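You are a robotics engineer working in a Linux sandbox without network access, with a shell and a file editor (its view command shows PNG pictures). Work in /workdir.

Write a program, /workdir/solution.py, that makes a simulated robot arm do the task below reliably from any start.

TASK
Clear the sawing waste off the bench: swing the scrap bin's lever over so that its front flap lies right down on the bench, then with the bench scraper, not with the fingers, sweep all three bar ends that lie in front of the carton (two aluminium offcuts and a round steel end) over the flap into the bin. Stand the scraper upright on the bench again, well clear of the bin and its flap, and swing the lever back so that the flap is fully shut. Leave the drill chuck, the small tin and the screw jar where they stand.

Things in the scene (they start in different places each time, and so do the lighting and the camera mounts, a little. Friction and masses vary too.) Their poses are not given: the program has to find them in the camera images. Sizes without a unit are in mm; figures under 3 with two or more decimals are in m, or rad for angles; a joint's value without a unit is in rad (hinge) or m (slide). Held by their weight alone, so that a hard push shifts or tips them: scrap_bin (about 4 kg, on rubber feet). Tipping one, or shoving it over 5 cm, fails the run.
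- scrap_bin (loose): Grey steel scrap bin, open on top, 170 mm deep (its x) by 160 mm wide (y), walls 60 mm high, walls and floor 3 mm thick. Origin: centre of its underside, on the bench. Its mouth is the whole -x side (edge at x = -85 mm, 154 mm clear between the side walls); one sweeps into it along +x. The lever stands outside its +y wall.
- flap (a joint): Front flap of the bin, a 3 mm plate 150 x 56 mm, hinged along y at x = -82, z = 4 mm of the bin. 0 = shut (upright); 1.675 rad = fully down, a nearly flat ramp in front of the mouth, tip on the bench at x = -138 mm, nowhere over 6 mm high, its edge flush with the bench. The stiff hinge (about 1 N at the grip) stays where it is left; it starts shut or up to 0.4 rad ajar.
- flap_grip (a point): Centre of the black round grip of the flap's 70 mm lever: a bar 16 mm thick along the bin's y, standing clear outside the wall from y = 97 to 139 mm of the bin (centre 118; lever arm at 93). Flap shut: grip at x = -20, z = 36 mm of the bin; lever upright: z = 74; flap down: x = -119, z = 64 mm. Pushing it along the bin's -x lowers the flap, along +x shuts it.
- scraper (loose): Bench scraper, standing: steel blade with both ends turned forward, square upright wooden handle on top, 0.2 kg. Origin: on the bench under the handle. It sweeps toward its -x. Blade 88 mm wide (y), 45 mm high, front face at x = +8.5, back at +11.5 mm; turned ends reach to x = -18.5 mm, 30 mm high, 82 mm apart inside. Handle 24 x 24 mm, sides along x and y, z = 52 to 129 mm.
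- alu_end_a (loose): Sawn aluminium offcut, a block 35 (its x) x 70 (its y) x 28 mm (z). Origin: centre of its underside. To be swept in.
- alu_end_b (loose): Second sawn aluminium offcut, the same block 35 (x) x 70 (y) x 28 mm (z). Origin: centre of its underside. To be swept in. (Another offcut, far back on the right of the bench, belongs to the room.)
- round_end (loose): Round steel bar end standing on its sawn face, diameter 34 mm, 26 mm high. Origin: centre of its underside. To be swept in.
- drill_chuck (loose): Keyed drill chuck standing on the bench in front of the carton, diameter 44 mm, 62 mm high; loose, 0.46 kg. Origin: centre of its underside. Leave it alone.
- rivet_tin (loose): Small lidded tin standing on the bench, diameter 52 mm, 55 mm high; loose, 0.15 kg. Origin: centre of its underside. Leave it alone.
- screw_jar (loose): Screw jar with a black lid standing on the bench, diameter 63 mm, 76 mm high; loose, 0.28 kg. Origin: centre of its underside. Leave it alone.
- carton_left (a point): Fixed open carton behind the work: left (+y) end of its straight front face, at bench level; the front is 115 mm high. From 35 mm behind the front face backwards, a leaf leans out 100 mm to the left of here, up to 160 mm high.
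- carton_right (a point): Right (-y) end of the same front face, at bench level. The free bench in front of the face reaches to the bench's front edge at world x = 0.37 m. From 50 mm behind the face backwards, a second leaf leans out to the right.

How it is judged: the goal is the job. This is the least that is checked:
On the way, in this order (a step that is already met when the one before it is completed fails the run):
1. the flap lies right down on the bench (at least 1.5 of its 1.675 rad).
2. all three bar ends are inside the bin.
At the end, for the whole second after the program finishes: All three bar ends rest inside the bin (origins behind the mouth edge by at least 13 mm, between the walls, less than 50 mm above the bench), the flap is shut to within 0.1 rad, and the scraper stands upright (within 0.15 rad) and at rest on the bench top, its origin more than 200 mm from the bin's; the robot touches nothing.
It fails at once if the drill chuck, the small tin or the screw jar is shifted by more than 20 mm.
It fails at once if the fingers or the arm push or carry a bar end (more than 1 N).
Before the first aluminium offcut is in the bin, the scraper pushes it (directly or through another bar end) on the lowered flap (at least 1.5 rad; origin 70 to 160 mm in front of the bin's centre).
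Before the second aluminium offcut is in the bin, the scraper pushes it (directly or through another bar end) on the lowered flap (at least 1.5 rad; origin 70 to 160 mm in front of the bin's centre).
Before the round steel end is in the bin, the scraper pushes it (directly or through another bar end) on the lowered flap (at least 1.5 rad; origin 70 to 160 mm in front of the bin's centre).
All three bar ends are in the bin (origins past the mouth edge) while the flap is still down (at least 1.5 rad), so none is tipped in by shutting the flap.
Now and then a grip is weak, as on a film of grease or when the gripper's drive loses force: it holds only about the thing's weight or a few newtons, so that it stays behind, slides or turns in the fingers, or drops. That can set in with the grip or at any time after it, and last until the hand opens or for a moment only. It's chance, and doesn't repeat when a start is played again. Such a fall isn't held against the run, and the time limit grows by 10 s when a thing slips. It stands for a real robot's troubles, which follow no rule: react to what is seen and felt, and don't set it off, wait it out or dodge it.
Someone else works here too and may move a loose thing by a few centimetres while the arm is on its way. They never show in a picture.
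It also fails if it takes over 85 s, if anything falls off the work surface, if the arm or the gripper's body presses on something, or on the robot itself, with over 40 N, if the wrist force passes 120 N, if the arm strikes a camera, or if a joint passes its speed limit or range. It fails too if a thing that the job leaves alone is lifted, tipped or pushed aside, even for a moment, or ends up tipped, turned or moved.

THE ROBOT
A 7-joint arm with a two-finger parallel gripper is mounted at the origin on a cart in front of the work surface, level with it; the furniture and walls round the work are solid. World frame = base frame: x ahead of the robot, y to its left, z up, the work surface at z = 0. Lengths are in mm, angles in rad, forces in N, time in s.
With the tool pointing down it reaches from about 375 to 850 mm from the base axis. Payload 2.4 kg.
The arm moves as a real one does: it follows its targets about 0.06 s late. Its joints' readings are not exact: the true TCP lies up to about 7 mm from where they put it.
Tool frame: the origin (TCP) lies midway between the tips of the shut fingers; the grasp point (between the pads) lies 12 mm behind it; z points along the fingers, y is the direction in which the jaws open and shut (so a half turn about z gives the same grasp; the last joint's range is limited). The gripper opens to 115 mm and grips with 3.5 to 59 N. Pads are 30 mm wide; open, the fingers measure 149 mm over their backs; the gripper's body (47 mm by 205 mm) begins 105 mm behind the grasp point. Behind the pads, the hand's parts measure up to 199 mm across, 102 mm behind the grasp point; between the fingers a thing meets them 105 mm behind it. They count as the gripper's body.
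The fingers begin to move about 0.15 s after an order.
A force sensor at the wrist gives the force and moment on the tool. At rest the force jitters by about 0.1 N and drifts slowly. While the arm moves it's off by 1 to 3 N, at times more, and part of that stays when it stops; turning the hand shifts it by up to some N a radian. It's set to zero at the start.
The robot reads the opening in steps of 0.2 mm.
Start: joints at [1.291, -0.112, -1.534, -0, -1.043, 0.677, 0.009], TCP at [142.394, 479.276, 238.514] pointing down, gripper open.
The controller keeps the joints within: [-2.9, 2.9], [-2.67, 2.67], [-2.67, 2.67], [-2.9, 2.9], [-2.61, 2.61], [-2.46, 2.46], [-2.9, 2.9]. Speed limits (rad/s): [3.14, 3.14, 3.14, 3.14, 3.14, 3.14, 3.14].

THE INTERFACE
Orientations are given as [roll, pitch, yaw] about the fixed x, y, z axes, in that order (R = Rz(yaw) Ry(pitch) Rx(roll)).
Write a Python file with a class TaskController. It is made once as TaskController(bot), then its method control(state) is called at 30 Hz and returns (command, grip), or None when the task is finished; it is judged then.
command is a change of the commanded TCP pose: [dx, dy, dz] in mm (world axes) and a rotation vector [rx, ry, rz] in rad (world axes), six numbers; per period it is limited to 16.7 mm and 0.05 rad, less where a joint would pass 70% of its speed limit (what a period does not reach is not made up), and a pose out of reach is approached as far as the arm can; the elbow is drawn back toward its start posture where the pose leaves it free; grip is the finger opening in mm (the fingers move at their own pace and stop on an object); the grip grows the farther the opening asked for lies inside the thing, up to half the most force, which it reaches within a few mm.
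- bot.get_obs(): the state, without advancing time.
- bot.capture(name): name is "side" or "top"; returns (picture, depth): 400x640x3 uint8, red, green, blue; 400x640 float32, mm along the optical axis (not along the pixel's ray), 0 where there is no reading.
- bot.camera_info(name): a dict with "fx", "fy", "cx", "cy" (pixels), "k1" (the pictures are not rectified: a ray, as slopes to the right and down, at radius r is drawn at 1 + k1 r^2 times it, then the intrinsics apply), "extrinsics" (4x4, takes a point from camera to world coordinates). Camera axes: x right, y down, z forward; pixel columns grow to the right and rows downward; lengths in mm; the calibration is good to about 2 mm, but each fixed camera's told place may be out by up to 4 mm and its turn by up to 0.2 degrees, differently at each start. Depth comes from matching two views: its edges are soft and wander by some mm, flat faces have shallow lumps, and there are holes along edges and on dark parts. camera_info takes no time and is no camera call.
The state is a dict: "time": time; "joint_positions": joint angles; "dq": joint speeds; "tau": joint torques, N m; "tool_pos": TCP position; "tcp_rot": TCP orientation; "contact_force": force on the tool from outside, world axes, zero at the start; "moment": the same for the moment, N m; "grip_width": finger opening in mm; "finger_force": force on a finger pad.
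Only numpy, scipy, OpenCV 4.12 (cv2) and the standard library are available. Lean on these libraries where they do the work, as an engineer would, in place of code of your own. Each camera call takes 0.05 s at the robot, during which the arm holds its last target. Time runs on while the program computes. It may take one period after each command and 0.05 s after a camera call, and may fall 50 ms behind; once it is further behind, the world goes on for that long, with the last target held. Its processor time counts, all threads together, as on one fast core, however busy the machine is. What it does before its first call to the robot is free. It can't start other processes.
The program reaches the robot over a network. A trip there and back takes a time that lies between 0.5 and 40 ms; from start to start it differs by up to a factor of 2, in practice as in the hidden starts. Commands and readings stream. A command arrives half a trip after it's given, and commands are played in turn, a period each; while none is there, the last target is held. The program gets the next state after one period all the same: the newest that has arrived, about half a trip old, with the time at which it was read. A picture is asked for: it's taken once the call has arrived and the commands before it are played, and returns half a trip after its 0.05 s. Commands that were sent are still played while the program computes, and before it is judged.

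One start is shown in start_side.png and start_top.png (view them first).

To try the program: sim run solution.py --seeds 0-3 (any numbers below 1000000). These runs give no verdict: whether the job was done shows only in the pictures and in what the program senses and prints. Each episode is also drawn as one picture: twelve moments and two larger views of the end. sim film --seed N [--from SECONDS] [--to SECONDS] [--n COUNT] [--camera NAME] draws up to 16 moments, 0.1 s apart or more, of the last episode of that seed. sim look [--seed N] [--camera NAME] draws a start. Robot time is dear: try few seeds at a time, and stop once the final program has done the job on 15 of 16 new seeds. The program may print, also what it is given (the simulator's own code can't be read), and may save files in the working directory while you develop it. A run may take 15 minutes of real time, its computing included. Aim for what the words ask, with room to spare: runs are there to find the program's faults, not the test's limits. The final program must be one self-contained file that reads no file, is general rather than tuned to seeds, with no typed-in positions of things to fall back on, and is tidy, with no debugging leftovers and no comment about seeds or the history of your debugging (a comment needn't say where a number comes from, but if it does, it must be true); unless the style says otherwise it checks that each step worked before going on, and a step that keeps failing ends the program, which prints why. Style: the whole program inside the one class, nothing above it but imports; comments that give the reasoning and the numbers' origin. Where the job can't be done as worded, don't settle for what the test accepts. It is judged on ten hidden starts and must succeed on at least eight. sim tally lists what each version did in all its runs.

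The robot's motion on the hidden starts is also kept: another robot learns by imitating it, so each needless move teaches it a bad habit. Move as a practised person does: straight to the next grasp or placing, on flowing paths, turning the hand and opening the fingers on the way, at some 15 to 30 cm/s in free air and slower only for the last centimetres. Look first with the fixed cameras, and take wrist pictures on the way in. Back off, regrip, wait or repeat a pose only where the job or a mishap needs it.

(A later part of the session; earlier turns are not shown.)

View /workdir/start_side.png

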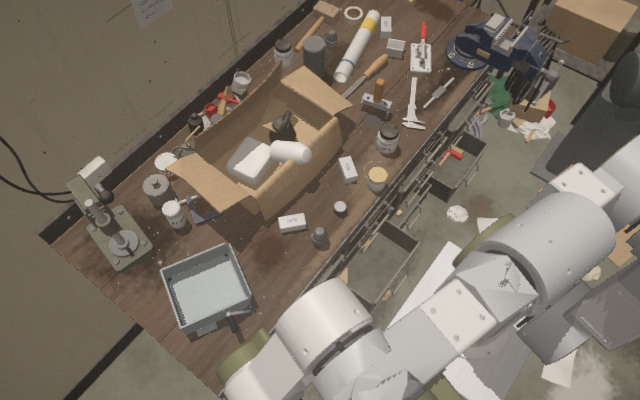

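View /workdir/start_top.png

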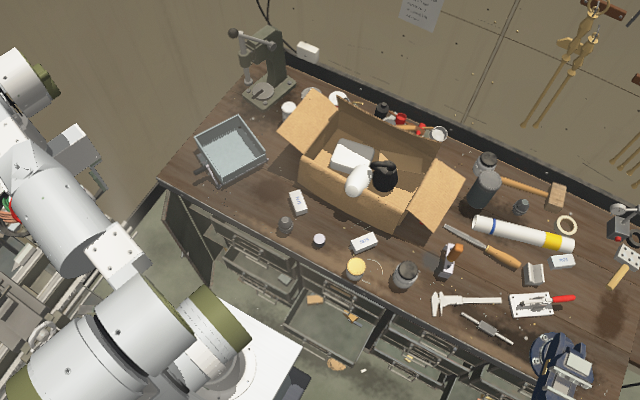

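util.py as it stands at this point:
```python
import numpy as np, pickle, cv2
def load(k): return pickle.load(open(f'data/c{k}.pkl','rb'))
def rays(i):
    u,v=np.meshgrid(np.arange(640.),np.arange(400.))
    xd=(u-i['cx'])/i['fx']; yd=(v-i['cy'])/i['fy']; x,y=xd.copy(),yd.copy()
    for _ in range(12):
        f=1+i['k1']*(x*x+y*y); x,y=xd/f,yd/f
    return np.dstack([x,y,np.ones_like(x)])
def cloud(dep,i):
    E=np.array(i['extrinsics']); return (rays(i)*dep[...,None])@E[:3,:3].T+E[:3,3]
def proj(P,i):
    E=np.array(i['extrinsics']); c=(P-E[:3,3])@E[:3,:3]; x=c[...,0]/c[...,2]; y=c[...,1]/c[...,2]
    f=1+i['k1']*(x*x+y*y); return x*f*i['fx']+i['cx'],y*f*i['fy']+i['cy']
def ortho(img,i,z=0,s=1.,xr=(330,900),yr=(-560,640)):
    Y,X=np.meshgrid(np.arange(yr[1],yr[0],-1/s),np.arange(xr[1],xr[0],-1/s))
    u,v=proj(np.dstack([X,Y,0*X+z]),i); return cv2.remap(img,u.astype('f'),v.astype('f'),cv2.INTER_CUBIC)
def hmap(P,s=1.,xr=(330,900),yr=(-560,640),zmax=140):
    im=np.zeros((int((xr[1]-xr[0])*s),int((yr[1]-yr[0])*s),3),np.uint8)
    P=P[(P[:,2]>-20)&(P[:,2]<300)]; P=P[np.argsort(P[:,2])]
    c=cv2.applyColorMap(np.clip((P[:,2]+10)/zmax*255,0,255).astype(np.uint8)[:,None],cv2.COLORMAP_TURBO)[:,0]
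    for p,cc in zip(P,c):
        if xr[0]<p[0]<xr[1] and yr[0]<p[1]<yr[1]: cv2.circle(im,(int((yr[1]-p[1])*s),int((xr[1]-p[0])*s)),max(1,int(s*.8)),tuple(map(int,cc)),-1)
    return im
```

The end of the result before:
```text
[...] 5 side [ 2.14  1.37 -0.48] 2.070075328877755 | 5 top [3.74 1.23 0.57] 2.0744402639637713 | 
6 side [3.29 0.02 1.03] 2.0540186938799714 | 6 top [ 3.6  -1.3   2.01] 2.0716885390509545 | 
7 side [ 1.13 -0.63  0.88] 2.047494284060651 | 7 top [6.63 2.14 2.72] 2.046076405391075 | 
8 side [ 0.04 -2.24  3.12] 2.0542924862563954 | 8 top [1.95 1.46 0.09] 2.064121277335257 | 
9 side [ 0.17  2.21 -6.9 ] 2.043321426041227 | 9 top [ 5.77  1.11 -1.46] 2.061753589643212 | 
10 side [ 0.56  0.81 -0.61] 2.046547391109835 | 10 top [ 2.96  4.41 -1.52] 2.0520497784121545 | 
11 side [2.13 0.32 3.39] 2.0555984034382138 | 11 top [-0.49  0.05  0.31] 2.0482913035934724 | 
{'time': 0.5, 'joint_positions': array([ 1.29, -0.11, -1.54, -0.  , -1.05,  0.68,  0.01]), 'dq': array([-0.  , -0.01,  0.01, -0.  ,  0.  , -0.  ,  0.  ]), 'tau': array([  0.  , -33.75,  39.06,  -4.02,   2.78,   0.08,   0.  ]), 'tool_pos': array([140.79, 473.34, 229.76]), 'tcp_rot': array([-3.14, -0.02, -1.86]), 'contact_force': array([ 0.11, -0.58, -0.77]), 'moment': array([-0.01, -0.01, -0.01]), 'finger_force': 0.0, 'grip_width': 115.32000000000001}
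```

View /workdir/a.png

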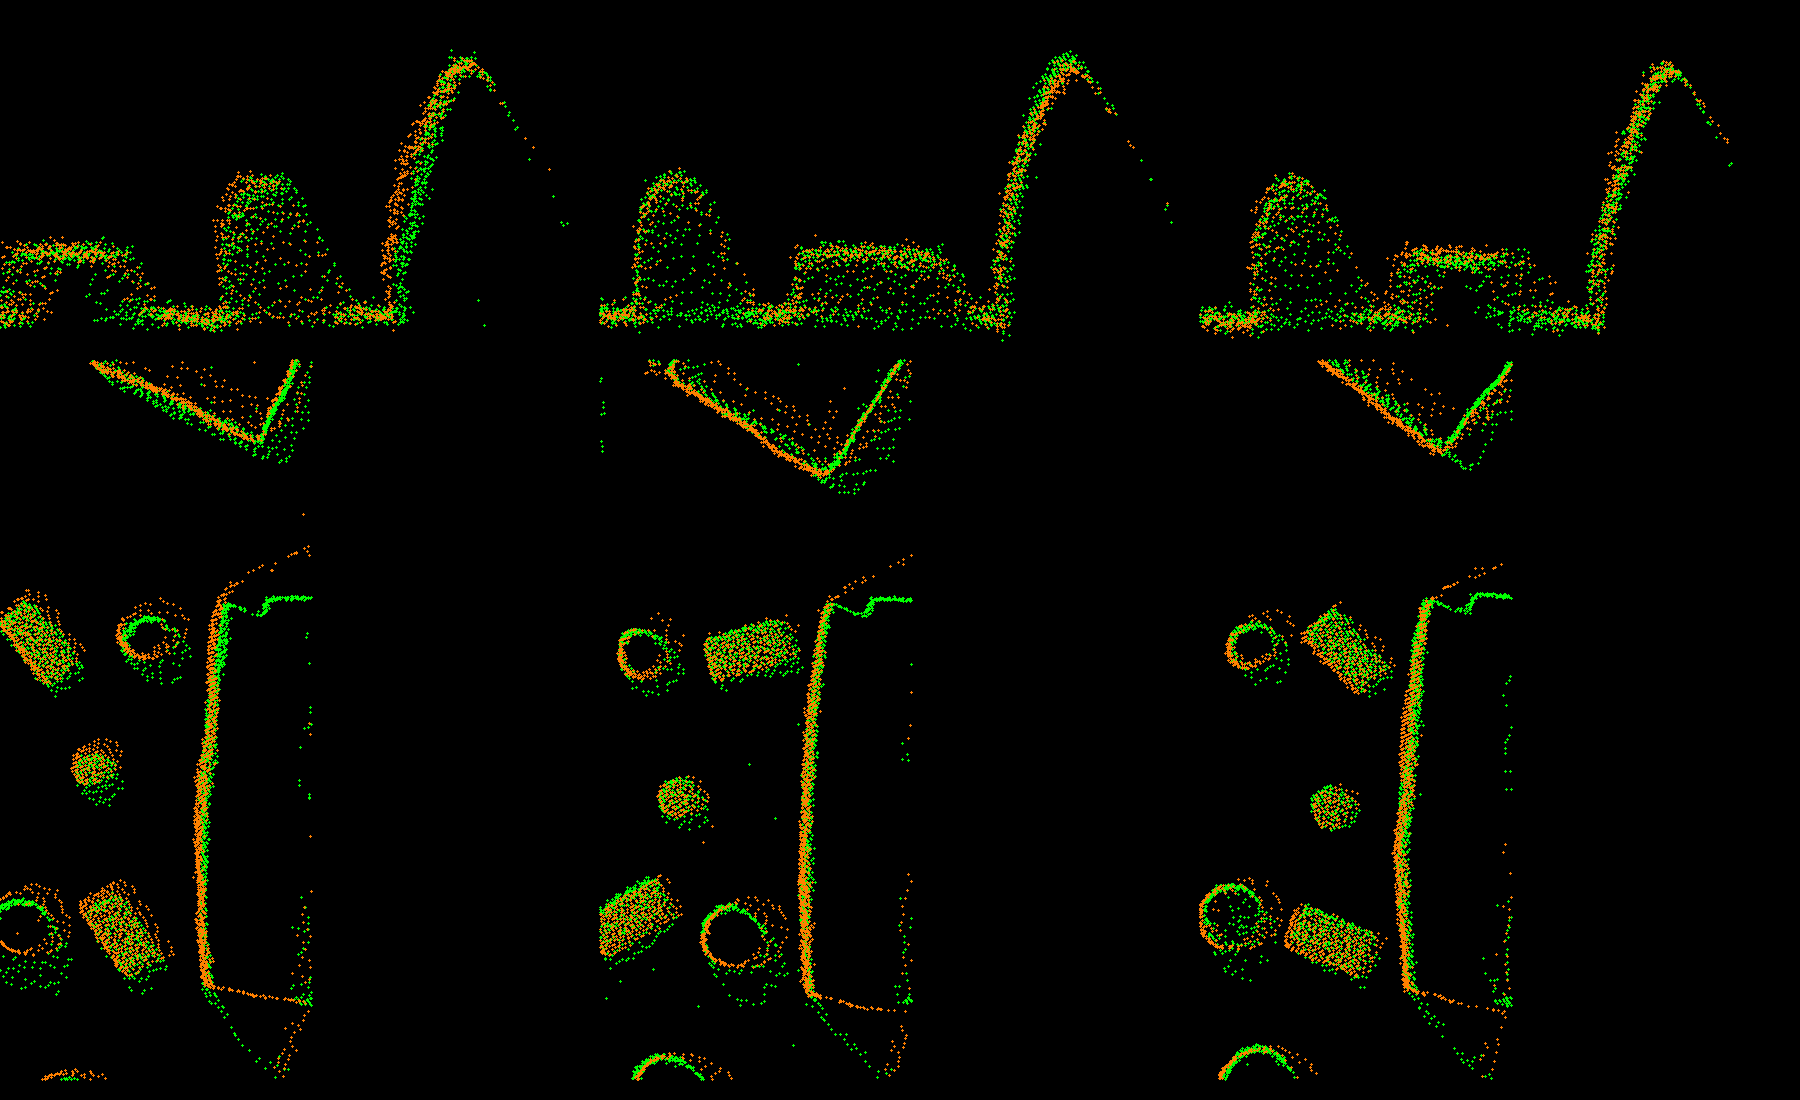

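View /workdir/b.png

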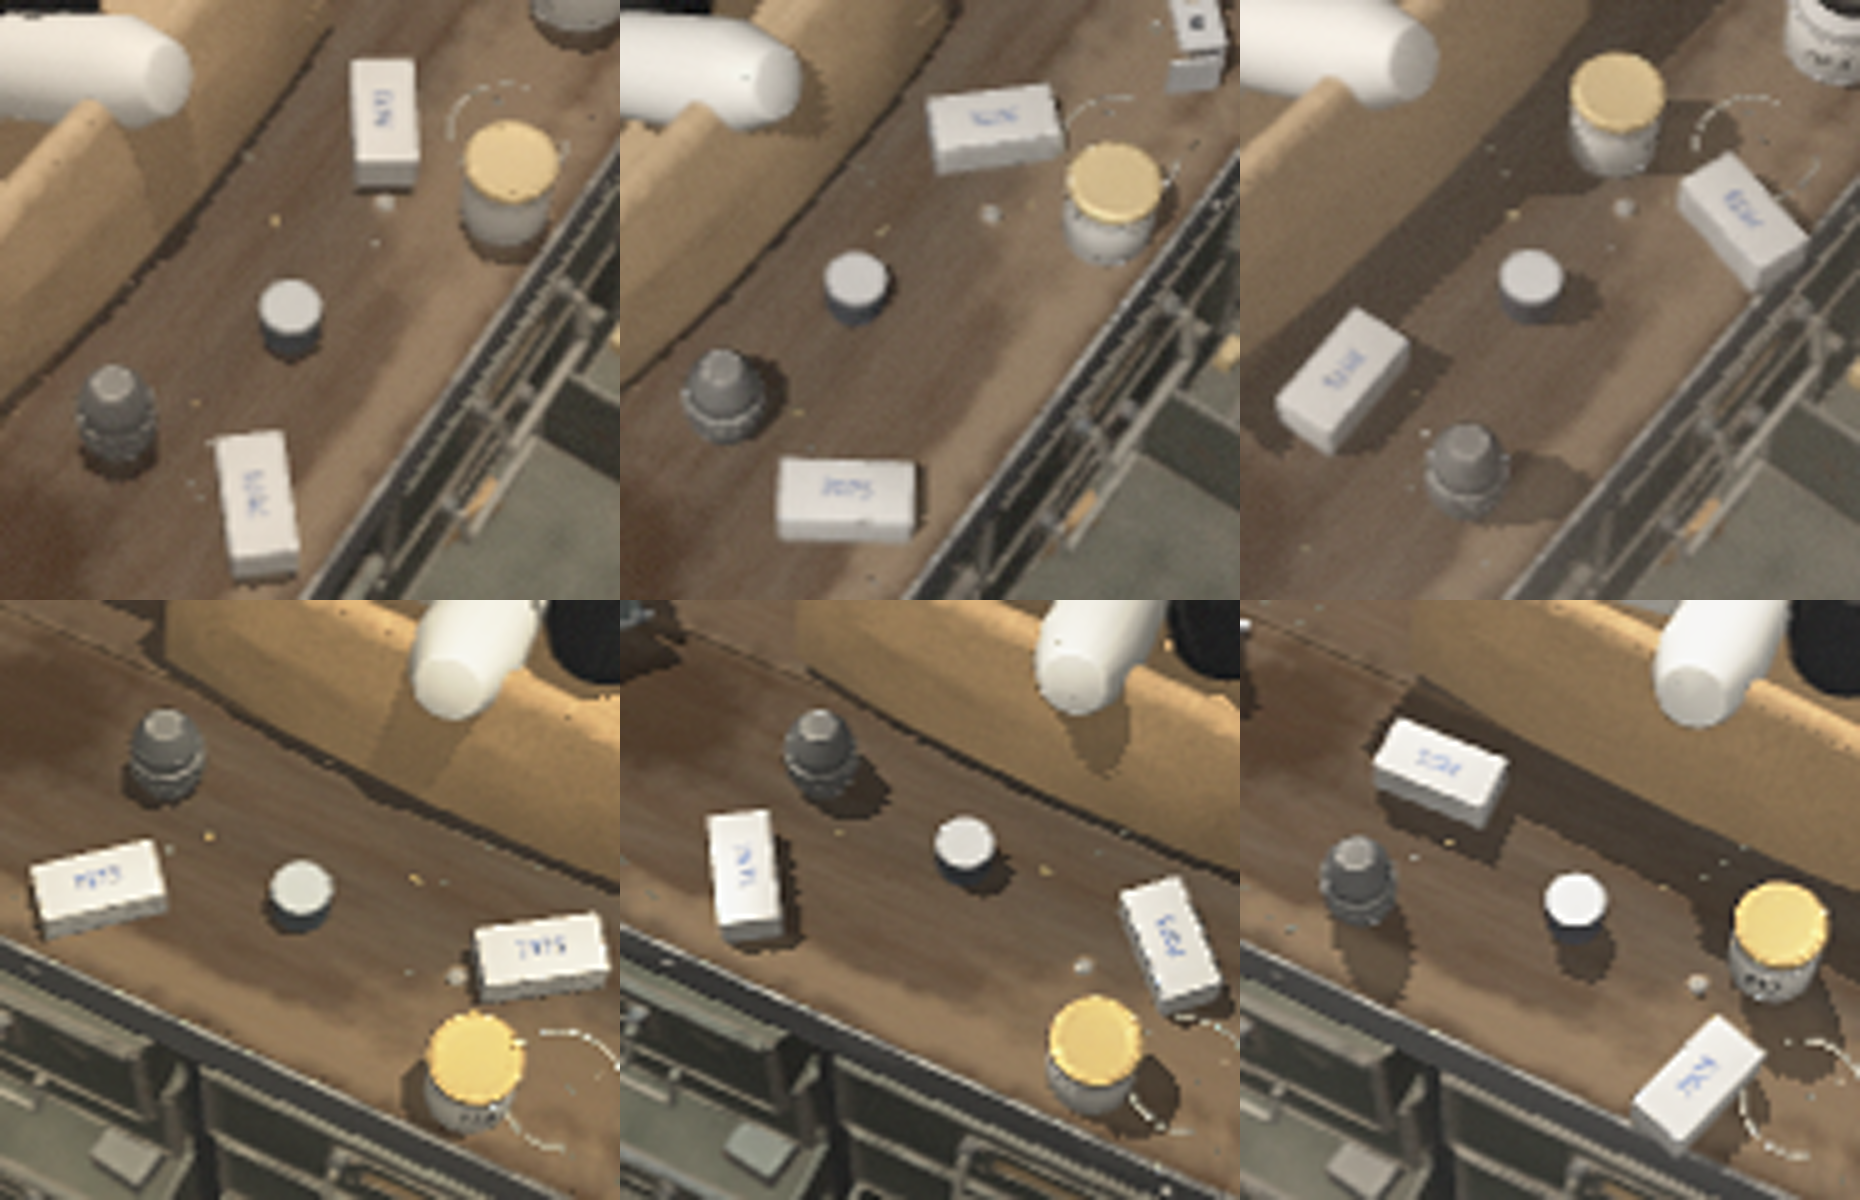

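```bash
cd /workdir; cat > mv.py <<'E'
import numpy as np, pickle
from scipy.spatial.transform import Rotation as Ro
class TaskController:
    def __init__(s, bot):
        s.bot=bot; o=bot.get_obs(); s.p=np.array(o['tool_pos']); s.R=Ro.from_euler('xyz',o['tcp_rot']); s.g=s.run(); s.log=[]; s.pics=[]
    def rot(s,h,t=0): return Ro.from_euler('z',h,degrees=True)*Ro.from_euler('y',t,degrees=True)*Ro.from_matrix([[0,1,0],[1,0,0],[0,0,-1]])
    def run(s):
        for p,h,t,w,T in [((440,400,110),55,25,40,2.4),((400,300,160),55,0,40,1.),((480,-20,170),90,0,40,1.8),((450,-100,170),90,0,40,.8),((420,-220,170),90,0,40,.8),((560,-400,170),130,0,60,1.4),((520,340,160),55,0,24,3.5)]:
            p0,R0=s.p.copy(),s.R; rv=(s.rot(h,t)*R0.inv()).as_rotvec(); n=int(T*30)
            for i in range(1,n+13):
                u=min(1,i/n); u=u**3*(10-15*u+6*u*u)
                q=p0+u*(np.array(p)-p0); R=Ro.from_rotvec(u*rv)*R0
                c=np.r_[q-s.p,(R*s.R.inv()).as_rotvec()]; s.p,s.R=q,R
                yield c,w
            o=s.st; print(p,np.round(o['tool_pos']-s.p,1),np.round((Ro.from_euler('xyz',o['tcp_rot'])*s.R.inv()).as_rotvec(),3),np.round(o['joint_positions'],2),np.round(o['contact_force'],1))
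            s.pics.append({n:(s.bot.capture(n),s.bot.camera_info(n)) for n in ('side','top')})
        pickle.dump((s.log,s.pics),open('mv.pkl','wb'))
    def control(s,st):
        s.st=st; s.log.append((st,s.p.copy())); return next(s.g,None)
E
sim run mv.py --seeds 0; python3 - <<'E'
import pickle,cv2,numpy as np
log,pics=pickle.load(open('mv.pkl','rb'))
t=[cv2.resize(p[n][0][0][...,::-1],None,fx=.78,fy=.78) for p in pics for n in ('side','top')]; t+=[t[0]*0]*2
cv2.imwrite('a.png',np.vstack([np.hstack(t[i:i+4]) for i in range(0,16,4)]))
np.set_printoptions(precision=1,suppress=True)
for st,p in log[::5][:45]: print('%.3f'%st['time'],p,st['tool_pos']-p,st['contact_force'],'%.1f'%st['grip_width'])
E
ls pics
```

View /workdir/a.png

```text
seed 0: ran (17.07 s, 0.05 s of it while the program computed)
  peaks (forces smoothed over 0.04 s; joint_speed as a share of its limit): {'wrist_N': 1.96, 'joint_speed': 0.48}
  printed:
    (440, 400, 110) [1.7 6.  7.4] [-0.011 -0.013  0.008] [ 0.81  0.7  -0.9  -0.09 -0.84  1.12  1.4 ] [ 2.9 -6.5 -1.3]
    (400, 300, 160) [2.  5.5 8.9] [-0.01  -0.015 -0.001] [ 0.68 -0.09 -1.65 -0.02 -0.99  0.58  1.29] [ 2.9 -6.1 -0.8]
    (480, -20, 170) [1.5 5.9 8.3] [ 0.    -0.018  0.   ] [-0.02 -0.17 -1.7   0.   -1.03  0.56 -0.02] [ 3.3 -3.5 -0.3]
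    (450, -100, 170) [1.8 5.4 8.5] [ 0.001 -0.018 -0.001] [-0.2  -0.23 -1.75  0.   -1.05  0.55 -0.2 ] [ 3.5 -3.4 -0.3]
    (420, -220, 170) [1.7 6.1 8.4] [ 0.    -0.018  0.001] [-0.47 -0.19 -1.72  0.01 -1.04  0.56 -0.47] [ 3.5 -3.7 -0.3]
    (560, -400, 170) [1.7 5.8 7.6] [ 0.012 -0.013  0.   ] [-0.62  0.42 -1.11  0.02 -0.8   0.81 -1.32] [ 1.9 -1.2 -0.6]
    (520, 340, 160) [1.8 5.4 8.5] [-0.01  -0.015 -0.   ] [ 0.6   0.25 -1.32 -0.02 -0.87  0.7   1.22] [ 2.4 -6.4 -0.4]
seed 0 drawn, picture: /workdir/pics/film_13_0.png
1 run
0.000 [140.6 473.6 230.1] [0. 0. 0.] [0. 0. 0.] 115.3
0.150 [141.5 473.4 229.7] [-0.7  0.4  0.6] [-0.1  0.4  0.4] 115.3
0.317 [147.1 472.1 227.5] [-4.6  2.4  4.4] [-1.  -0.3 -0. ] 101.8
0.483 [159.9 468.9 222.3] [-7.4  6.8 11. ] [ 0.1 -0.2 -0. ] 81.4
0.650 [181.  463.7 213.9] [-11.9   7.9  12.6] [-0.2  0.8 -0.2] 60.8
0.817 [209.7 456.6 202.4] [-16.1   9.   14.2] [-0.8 -0.6  0.1] 42.2
0.983 [244.4 448.1 188.5] [-19.2  10.   15.1] [ 0.6 -1.8 -1.8] 40.0
1.150 [282.5 438.7 173.2] [-20.8  10.5  15.2] [ 2.8 -1.7 -0.9] 40.0
1.317 [321.2 429.2 157.6] [-20.7  10.6  14.3] [ 1.3 -2.6 -1.6] 40.0
1.483 [357.6 420.3 143. ] [-19.   10.   12.7] [ 3.7 -3.2 -0.4] 40.0
1.650 [389.  412.6 130.5] [-15.3   8.7  10.5] [ 3.7 -3.7 -0.1] 40.0
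1.817 [413.2 406.6 120.7] [-9.7  6.2  8.3] [ 3.3 -5.1 -1.7] 40.0
1.983 [429.4 402.6 114.3] [-5.2  4.8  5.8] [ 3.3 -6.2 -0.8] 40.0
2.150 [437.6 400.6 110.9] [-1.2  3.7  4. ] [ 2.9 -5.8 -1.3] 40.0
2.317 [439.9 400.  110. ] [1.1 4.6 5.9] [ 2.8 -5.8 -0.1] 40.0
2.483 [440. 400. 110.] [1.6 5.7 7.4] [ 2.5 -6.4 -0.8] 40.0
2.650 [440. 400. 110.] [1.8 6.  7.7] [ 3.1 -6.4 -0.5] 40.0
2.992 [440. 400. 110.] [2.4 6.2 8.4] [ 2.7 -6.5 -0.7] 40.0
3.158 [437.7 394.2 112.9] [ 3.1 10.1  5.7] [ 2.  -6.5 -0.9] 40.0
3.325 [429.5 373.8 123.1] [ 6.9 19.5 -1.5] [ 4.1 -6.2 -1.8] 40.0
3.492 [417.5 343.8 138.1] [ 9.6 24.   0.5] [ 3.1 -4.9 -1.4] 40.0
3.658 [406.5 316.3 151.8] [ 8.6 20.3  6.4] [ 1.8 -7.2 -0.7] 40.0
3.825 [400.8 301.9 159. ] [ 4.9 11.3 12.5] [ 3.  -7.5  0.2] 40.0
3.992 [400. 300. 160.] [ 2.7  5.5 15.1] [ 2.1 -6.6  0.5] 40.0
4.158 [400. 300. 160.] [ 2.8  6.1 12. ] [ 3.3 -6.5  0. ] 40.0
4.325 [400. 300. 160.] [1.9 5.4 9.1] [ 2.8 -6.3 -0.7] 40.0
4.667 [400.3 298.8 160. ] [1.5 6.5 8.2] [ 2.8 -6.4 -0.6] 40.0
4.833 [402.8 288.6 160.4] [-0.1 14.1  7.2] [ 3.1 -5.2 -0.4] 40.0
5.000 [409.1 263.7 161.1] [-2.8 21.7  5.9] [ 3.3 -5.7 -0.4] 40.0
5.167 [419.  223.8 162.4] [-4.7 29.7  6.1] [ 2.  -6.9 -1.7] 40.0
5.333 [431.7 173.1 164. ] [-5.8 35.   6.5] [ 3.1 -5.2 -0.9] 40.0
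5.500 [445.5 117.9 165.7] [-6.  36.2  6.8] [ 2.  -5.8 -0.1] 40.0
5.667 [458.6  65.6 167.3] [-5.2 33.2  6.9] [ 4.8 -4.6  1.1] 40.0
5.833 [469.2  23.2 168.7] [-6.1 26.4  5.8] [ 4.6 -5.5 -0.6] 40.0
6.000 [476.2  -4.9 169.5] [-4.3 18.   6. ] [ 4.4 -4.   0.3] 40.0
6.167 [479.4 -17.8 169.9] [-2.3  9.8  6. ] [ 3.1 -4.7  0.1] 40.0
6.333 [480. -20. 170.] [-0.3  5.7  6.9] [ 3.1 -4.1 -0.1] 40.0
6.500 [480. -20. 170.] [1.  5.8 8. ] [ 3.  -3.8 -0.3] 40.0
6.667 [480. -20. 170.] [1.4 5.8 8.3] [ 3.3 -3.8 -0.4] 40.0
7.008 [479.5 -21.3 170. ] [2.2 7.1 8.4] [ 3.1 -3.5 -0.4] 40.0
7.175 [473.7 -36.8 170. ] [ 7.9 17.2  8.5] [ 3.5 -2.2 -0.3] 40.0
7.342 [462.7 -66.2 170. ] [ 9.2 22.5  9.1] [ 4.4 -3.8 -0.3] 40.0
7.508 [453.1 -91.7 170. ] [ 7.4 16.7  9.6] [ 2.8 -3.9 -0.6] 40.0
7.675 [450.  -99.9 170. ] [3.3 6.2 9.4] [ 2.5 -4.5 -0.5] 40.0
7.842 [ 450. -100.  170.] [2.2 5.4 8.7] [ 3.6 -3.2 -0.3] 40.0
film_13_0.png
look_1.png
```

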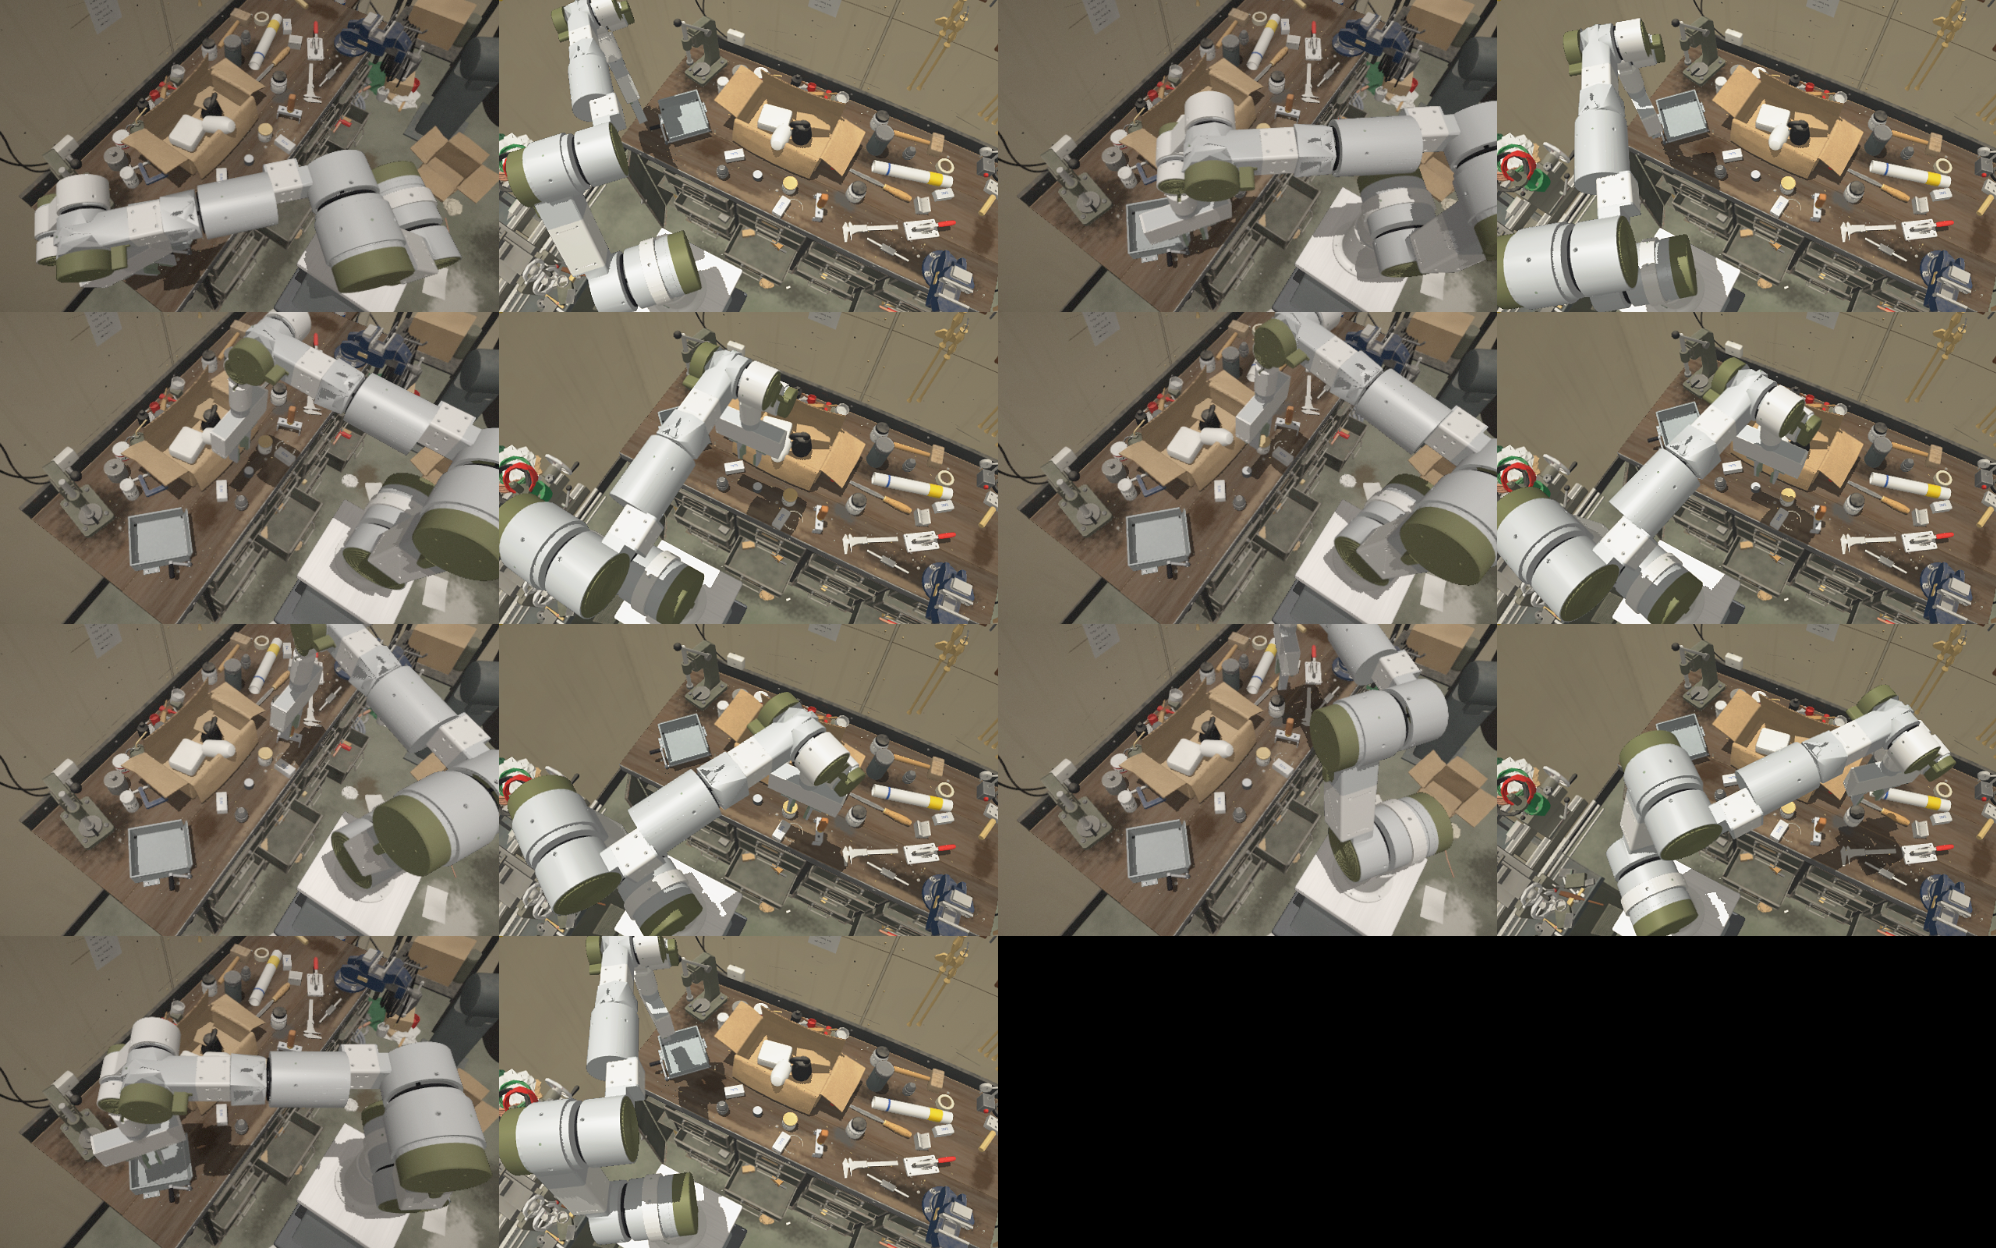

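```bash
cd /workdir; python3 - <<'E'
import pickle,cv2,numpy as np
from util import *
log,pics=pickle.load(open('mv.pkl','rb'))
o=[]
for j,p in ((0,(440,400,130)),(2,(480,-20,190)),(4,(420,-220,190)),(5,(560,-400,190))):
  r=[]
  for n in ('side','top'):
    (im,dep),i=pics[j][n]; u,v=proj(np.array(p,float),i); u=int(u);v=int(v)
    r.append(cv2.resize(cv2.getRectSubPix(np.ascontiguousarray(im[...,::-1]),(120,120),(u,v)),None,fx=4,fy=4,interpolation=cv2.INTER_CUBIC))
  o.append(np.vstack(r))
cv2.imwrite('a.png',np.hstack(o))
E
```

View /workdir/a.png

View /workdir/pics/film_13_0.png

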